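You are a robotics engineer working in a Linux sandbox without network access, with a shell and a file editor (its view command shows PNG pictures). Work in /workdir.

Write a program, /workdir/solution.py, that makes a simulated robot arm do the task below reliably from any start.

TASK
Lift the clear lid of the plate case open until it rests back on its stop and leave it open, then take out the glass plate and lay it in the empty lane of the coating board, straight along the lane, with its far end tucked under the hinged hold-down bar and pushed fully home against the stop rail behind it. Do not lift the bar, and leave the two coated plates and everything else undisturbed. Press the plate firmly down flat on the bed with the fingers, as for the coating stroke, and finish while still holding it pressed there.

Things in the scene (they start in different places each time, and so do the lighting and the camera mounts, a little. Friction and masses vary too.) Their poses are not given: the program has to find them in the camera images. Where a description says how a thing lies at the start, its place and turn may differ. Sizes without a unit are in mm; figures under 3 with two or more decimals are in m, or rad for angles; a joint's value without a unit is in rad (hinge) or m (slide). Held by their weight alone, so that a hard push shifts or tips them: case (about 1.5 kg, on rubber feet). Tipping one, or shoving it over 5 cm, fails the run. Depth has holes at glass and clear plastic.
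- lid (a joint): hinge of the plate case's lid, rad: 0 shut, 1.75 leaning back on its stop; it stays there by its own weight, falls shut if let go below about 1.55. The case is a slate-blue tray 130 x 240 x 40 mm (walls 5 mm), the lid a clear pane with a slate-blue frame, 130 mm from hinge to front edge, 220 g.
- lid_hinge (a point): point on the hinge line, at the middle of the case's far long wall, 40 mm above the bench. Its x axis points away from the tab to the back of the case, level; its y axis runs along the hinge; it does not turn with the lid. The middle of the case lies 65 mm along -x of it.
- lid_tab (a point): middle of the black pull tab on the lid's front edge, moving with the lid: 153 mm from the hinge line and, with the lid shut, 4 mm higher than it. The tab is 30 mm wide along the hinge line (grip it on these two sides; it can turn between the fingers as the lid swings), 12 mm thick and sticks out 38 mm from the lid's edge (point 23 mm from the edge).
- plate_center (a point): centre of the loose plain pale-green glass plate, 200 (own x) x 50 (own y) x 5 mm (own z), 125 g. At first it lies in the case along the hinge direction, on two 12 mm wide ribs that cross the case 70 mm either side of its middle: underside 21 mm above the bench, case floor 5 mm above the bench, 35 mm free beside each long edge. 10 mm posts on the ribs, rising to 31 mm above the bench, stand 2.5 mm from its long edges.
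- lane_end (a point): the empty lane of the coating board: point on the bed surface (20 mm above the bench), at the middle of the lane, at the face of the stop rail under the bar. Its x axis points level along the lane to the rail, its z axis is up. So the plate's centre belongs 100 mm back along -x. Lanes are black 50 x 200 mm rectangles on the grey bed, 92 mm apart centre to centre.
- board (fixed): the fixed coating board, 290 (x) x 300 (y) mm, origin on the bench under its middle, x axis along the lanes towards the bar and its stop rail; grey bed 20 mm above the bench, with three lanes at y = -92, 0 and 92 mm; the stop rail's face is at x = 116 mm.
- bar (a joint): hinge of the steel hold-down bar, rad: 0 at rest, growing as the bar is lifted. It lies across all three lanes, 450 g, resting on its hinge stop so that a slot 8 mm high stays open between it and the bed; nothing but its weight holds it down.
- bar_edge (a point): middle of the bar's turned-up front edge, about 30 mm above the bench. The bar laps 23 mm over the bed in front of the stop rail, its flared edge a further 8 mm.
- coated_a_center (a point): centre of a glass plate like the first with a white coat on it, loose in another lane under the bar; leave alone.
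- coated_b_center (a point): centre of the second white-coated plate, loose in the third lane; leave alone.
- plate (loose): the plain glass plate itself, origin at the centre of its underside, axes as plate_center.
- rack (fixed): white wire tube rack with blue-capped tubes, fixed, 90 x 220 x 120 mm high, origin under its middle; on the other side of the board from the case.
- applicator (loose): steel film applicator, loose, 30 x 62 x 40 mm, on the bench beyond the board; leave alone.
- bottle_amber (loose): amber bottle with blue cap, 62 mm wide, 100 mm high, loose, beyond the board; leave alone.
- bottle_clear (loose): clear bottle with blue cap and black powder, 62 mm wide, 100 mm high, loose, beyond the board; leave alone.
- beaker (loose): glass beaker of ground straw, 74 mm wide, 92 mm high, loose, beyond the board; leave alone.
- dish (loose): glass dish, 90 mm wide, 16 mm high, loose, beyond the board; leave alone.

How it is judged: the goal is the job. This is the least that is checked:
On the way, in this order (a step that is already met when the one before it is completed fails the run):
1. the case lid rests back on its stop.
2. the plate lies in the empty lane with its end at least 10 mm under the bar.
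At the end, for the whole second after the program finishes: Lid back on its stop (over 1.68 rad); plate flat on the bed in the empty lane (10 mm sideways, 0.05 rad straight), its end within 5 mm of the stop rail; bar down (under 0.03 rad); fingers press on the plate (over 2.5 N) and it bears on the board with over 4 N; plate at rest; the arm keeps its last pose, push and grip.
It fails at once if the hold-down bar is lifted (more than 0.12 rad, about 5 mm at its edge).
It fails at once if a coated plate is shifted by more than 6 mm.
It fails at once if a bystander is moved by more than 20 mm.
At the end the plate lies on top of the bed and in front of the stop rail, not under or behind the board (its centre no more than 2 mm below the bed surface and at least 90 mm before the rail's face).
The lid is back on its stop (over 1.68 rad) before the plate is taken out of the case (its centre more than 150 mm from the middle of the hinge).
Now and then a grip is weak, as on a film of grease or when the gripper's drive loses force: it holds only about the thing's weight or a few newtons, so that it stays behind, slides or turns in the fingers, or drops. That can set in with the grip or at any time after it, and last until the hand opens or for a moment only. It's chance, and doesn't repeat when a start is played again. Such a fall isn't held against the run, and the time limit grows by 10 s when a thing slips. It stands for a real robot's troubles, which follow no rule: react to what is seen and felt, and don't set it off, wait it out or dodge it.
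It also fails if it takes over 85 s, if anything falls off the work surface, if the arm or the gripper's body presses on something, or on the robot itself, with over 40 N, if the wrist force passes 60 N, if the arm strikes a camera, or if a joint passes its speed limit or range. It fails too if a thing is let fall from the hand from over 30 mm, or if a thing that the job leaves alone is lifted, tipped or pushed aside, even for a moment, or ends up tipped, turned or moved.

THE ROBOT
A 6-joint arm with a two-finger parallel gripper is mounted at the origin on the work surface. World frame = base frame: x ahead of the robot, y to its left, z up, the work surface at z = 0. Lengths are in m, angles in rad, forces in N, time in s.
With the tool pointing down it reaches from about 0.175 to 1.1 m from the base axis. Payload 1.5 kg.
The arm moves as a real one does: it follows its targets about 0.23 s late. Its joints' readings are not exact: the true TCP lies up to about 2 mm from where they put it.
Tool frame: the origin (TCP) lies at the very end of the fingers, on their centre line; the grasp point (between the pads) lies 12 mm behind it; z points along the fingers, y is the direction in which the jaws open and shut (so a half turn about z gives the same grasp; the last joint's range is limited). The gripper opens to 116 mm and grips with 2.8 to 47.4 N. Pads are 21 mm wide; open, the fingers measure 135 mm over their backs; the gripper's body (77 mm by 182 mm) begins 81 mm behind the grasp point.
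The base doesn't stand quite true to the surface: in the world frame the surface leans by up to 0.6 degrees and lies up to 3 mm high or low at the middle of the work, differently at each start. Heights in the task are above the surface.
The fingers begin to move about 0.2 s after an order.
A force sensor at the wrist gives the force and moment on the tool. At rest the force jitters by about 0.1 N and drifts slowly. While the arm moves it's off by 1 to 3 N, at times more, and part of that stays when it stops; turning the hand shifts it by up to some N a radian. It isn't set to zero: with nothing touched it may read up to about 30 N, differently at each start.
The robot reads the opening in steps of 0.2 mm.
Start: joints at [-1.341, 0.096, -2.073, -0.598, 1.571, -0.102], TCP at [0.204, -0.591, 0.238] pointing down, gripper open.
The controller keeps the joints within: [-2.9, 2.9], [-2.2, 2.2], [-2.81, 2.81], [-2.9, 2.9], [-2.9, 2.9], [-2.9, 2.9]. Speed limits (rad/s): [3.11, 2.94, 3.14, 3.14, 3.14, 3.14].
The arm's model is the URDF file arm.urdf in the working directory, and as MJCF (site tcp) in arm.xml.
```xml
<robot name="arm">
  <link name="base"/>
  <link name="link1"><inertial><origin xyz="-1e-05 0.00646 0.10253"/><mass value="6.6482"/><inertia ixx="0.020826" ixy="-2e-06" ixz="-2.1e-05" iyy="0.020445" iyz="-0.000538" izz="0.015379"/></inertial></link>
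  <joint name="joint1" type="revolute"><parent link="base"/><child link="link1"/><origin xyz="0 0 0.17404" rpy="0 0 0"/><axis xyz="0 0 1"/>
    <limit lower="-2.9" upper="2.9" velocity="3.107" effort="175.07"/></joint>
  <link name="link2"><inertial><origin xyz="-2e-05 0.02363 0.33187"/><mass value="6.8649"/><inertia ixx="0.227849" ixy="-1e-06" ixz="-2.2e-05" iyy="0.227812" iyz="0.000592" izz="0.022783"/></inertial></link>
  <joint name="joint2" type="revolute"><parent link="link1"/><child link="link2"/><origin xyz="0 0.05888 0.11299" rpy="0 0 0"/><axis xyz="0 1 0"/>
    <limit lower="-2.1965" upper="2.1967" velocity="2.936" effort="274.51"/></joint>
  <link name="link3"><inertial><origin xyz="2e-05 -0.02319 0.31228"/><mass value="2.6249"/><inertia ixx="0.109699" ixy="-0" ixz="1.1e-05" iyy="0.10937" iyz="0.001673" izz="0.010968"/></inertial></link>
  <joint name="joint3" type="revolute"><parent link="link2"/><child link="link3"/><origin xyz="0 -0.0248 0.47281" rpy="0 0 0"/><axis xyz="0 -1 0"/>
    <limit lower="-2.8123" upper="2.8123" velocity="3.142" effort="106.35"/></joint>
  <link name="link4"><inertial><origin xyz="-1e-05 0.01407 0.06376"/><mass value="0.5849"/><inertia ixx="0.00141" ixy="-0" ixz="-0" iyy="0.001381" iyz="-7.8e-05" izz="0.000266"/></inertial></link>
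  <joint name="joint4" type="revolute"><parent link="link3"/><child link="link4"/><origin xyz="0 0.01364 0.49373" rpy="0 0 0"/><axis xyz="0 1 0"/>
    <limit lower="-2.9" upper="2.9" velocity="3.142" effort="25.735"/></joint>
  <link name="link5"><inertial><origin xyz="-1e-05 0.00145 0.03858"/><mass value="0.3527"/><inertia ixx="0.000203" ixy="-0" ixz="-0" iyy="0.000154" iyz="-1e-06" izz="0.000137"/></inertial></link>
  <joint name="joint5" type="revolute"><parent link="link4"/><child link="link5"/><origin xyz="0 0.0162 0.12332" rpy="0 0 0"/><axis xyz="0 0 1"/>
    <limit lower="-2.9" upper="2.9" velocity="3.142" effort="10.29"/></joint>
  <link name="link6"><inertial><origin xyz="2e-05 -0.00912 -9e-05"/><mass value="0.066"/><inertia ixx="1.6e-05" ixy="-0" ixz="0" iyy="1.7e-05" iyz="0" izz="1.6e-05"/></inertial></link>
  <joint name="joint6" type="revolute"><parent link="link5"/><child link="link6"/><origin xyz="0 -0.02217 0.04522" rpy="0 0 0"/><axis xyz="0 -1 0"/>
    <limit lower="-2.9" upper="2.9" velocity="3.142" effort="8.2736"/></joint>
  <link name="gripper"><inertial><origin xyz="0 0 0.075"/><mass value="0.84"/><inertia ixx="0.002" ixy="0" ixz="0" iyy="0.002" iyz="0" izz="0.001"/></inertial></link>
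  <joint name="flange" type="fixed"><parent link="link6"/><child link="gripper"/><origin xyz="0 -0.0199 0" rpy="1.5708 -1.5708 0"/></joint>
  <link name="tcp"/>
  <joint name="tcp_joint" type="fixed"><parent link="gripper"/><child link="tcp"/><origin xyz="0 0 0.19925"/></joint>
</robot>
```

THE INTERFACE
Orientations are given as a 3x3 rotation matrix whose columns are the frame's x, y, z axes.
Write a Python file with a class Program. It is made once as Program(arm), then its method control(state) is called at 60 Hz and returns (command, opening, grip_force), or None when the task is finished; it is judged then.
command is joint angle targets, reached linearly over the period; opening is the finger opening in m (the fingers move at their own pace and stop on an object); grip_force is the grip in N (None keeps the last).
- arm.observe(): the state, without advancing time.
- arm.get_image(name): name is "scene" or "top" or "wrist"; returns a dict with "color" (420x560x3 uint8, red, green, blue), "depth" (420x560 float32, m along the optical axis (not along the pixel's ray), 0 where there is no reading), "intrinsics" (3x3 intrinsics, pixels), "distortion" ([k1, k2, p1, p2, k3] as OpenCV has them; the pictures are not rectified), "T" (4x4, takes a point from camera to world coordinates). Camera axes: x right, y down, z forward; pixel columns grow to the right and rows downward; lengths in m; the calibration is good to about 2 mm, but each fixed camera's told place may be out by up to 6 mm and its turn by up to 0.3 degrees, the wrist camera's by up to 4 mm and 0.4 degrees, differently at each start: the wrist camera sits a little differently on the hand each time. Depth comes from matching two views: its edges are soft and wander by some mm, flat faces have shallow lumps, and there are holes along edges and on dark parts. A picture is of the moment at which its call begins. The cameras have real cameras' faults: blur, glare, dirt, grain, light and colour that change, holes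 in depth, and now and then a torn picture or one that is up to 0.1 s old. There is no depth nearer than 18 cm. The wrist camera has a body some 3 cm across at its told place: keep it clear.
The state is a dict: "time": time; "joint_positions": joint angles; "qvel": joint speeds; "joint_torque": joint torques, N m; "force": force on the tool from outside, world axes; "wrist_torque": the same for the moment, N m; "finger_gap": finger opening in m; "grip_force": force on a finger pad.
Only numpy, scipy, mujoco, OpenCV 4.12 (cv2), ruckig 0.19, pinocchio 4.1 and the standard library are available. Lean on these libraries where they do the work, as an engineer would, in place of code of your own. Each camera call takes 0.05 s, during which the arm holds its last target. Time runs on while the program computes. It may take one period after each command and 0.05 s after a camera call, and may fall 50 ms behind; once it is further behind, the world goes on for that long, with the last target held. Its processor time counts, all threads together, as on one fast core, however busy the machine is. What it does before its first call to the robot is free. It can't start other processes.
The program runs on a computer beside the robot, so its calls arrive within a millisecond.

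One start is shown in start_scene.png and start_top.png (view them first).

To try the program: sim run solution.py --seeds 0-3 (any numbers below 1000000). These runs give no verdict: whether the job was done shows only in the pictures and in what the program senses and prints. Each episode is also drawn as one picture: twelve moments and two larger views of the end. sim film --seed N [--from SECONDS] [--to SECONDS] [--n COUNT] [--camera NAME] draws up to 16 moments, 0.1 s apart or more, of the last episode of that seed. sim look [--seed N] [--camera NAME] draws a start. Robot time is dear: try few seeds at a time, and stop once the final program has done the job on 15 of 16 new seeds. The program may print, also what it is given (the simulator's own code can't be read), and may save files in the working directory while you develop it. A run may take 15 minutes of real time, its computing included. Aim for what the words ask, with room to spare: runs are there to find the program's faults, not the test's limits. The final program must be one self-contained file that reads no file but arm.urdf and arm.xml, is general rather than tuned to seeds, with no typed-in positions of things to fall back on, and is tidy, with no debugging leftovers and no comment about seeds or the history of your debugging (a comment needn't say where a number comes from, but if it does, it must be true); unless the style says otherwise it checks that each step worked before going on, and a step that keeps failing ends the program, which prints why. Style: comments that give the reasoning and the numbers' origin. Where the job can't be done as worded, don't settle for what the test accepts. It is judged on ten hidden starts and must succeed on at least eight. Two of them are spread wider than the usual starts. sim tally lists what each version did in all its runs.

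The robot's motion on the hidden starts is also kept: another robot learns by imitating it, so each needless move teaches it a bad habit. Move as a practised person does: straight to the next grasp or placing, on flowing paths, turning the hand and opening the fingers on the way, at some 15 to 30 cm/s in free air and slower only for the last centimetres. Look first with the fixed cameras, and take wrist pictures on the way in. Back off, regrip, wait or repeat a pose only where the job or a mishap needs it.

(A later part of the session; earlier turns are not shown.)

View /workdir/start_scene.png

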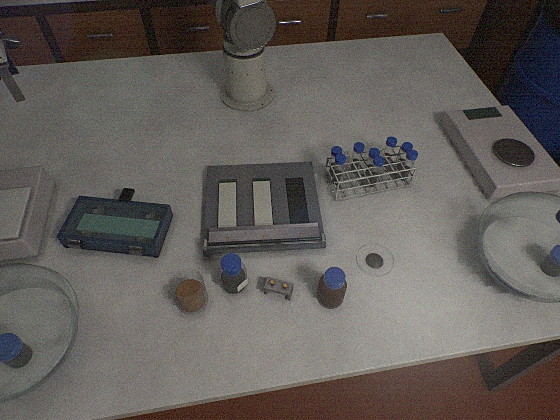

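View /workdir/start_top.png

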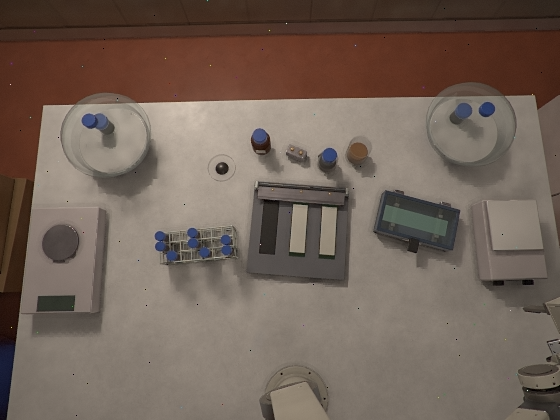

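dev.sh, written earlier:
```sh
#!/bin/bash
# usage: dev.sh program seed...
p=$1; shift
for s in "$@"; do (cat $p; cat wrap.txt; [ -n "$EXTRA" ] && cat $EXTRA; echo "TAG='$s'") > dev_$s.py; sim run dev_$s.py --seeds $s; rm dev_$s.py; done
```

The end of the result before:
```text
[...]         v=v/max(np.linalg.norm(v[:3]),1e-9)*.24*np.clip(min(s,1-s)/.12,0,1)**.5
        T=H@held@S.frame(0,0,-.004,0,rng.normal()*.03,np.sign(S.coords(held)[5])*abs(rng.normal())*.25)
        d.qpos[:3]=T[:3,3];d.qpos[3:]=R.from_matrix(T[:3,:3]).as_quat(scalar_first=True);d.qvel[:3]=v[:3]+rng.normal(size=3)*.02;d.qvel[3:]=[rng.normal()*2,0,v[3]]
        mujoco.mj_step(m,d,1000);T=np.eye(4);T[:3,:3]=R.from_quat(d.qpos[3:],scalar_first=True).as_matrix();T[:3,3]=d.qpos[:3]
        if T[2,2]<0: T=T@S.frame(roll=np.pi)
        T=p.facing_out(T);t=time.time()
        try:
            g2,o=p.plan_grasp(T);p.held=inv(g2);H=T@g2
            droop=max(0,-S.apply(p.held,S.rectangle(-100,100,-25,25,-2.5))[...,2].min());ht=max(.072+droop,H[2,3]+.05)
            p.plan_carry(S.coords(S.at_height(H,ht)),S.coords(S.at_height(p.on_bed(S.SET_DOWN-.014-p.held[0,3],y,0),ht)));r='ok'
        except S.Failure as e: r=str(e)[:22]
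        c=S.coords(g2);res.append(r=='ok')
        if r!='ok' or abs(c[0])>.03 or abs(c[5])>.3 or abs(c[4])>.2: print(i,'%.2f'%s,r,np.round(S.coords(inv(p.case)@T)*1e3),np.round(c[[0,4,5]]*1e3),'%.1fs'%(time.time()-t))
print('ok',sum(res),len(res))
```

```bash
cd /workdir && sed -n 749,772p solution.py; echo ......; sed -n 998,1100p solution.py; cat inj.txt dev.sh
```

```text
        return plate if plate[:2, 0] @ plate[:2, 3] > 0 else plate @ frame(yaw=np.pi)

    def plan_grasp(self, plate):
        """The most central, square and deep grasp for which the hand has room.
        Returns the hand's pose on the plate and the opening to come in with."""
        bench = placed(frame(z=self.bench_height(plate)), boxes((0, 1000, -800, 800, -50, 0)))
        obstacles = np.concatenate([self.obstacles(), bench])

        def fingers_fit(grasp, opening):
            return clearance(placed(plate @ grasp, finger_sweep(opening)), obstacles) > 1.4 * MM

        for along, pitch, lean in GRASPS:
            axis = frame(along, pitch=pitch, roll=lean)
            # The higher fingertip must reach 3 mm past the plate's upper edge. Where there is room
            # it goes 2 mm further, or to 6 mm past the plate's middle if that is deeper.
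            least = 0.5 * PLATE_WIDTH * abs(np.sin(lean)) - 0.5 * PLATE_THICKNESS + 3 * MM
            depths = np.linspace(max(6 * MM, least + 2 * MM), least, 5)
            grasps = [axis @ frame(z=-depth) for depth in depths]
            if (plate @ axis)[2, 2] > np.cos(0.6) and fingers_fit(grasps[-1], 0.058) and \
                    clearance(placed(plate @ grasps[0], HOUSING), obstacles) > 5 * MM:
                return next(choice for choice in product(grasps, (0.07, 0.058)) if fingers_fit(*choice))
        raise Failure("the plate lies where the fingers cannot get round it")

    def clear_of_lid(self, x0, x1, y):
......
        yield from hand.release(PLATE_WIDTH, 0.058)

        x, y, _ = apply(inv(self.board), hand.pose[:3, 3]) - [self.hold_at, 0, 0]
        self.laid = frame(min(x, HOME), y, self.laid[2, 3])
        if stuck or x < HOME - 3 * MM:
            raise Mishap("the plate stuck or slipped short of the rail", self.push_home)
        if not (touched and held):
            raise Mishap("the plate slid in the fingers before the rail was felt", self.push_home)

    def press(self):
        """Bring both fingertips onto the plate and leave them bearing down on it."""
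        hand = self.hand
        top = self.board[2, 3] + BED + PLATE_THICKNESS
        hand.shift([0, 0, top + 3 * MM - hand.goal[2]], 0.05)
        yield from hand.pause(1.5, lambda: hand.pose[2, 3] > top + 0.5 * MM)
        seen = self.look_on_bed()
        if seen is None or abs(seen[1, 3] - self.lane * MM) > 5 * MM or abs(coords(seen)[3]) > 0.025:  # half the allowance
            raise Mishap("the plate does not lie straight in its lane", self.push_home)

        hand.opening = 0.024  # the tips then span 41 of the plate's 50 mm
        yield from hand.arrive(settle=0.1)
        push = hand.resistance([0, 0, -1])
        touched = yield from hand.feel([0, 0, -1], 6 * MM, CREEP, 3.0)
        if not touched or abs(hand.pose[2, 3] - top) > 1.5 * MM:
            hand.hold(hand.goal + [0, 0, 6 * MM, 0, 0, 0])
            raise Mishap("the fingertips did not find the plate lying flat on the bed", self.push_home)
        # The joints' stiction holds whatever force has been reached.
        for _ in range(20):
            yield from hand.pause(0.3)
            if PRESS[0] < push() < PRESS[1]:
                print(f"Done at {hand.state['time']:.1f} s: plate home, pressed with {push():.0f} N")
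                return
            hand.shift([0, 0, 0.4 * MM * np.sign(push() - PRESS[0])], 0.01)
        raise Failure(f"the press stays at {push():.0f} N")
_P2=Program
class Program(_P2):
    _t0=None;_done=False
    def control(s,st):
        out=super().control(st)
        if out is None or s._done: return out
        h=s.hand; kind,when=FAULT
        if kind=='lid': go=abs(h.gap-.03)<.002 and h.pose[2,3]>when
        elif kind=='slide': go=s.laid is not None and s.plate_strayed and abs(h.gap-.05)<.001 and len(h.strokes) and h.strokes[-1].length>.03 and h.strokes[-1].share(h.clock)>when
        else: go=s.held is not None and abs(h.gap-.05)<.002 and h.pose[2,3]>.06 and len(h.strokes) and h.strokes[-1].length>.12 and h.strokes[-1].share(h.clock)>when
        if s._t0 is None and go: s._t0=st['time']; print('%.2f INJECT'%s._t0)
        if s._t0 is not None:
            if st['time']-s._t0<dict(lid=.15,plate=.1,slide=1.6)[kind]: return out[0],dict(lid=.034,plate=.056,slide=.052)[kind],out[2]
            s._done=True
        return out
#!/bin/bash
# usage: dev.sh program seed...
p=$1; shift
for s in "$@"; do (cat $p; cat wrap.txt; [ -n "$EXTRA" ] && cat $EXTRA; echo "TAG='$s'") > dev_$s.py; sim run dev_$s.py --seeds $s; rm dev_$s.py; done
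```

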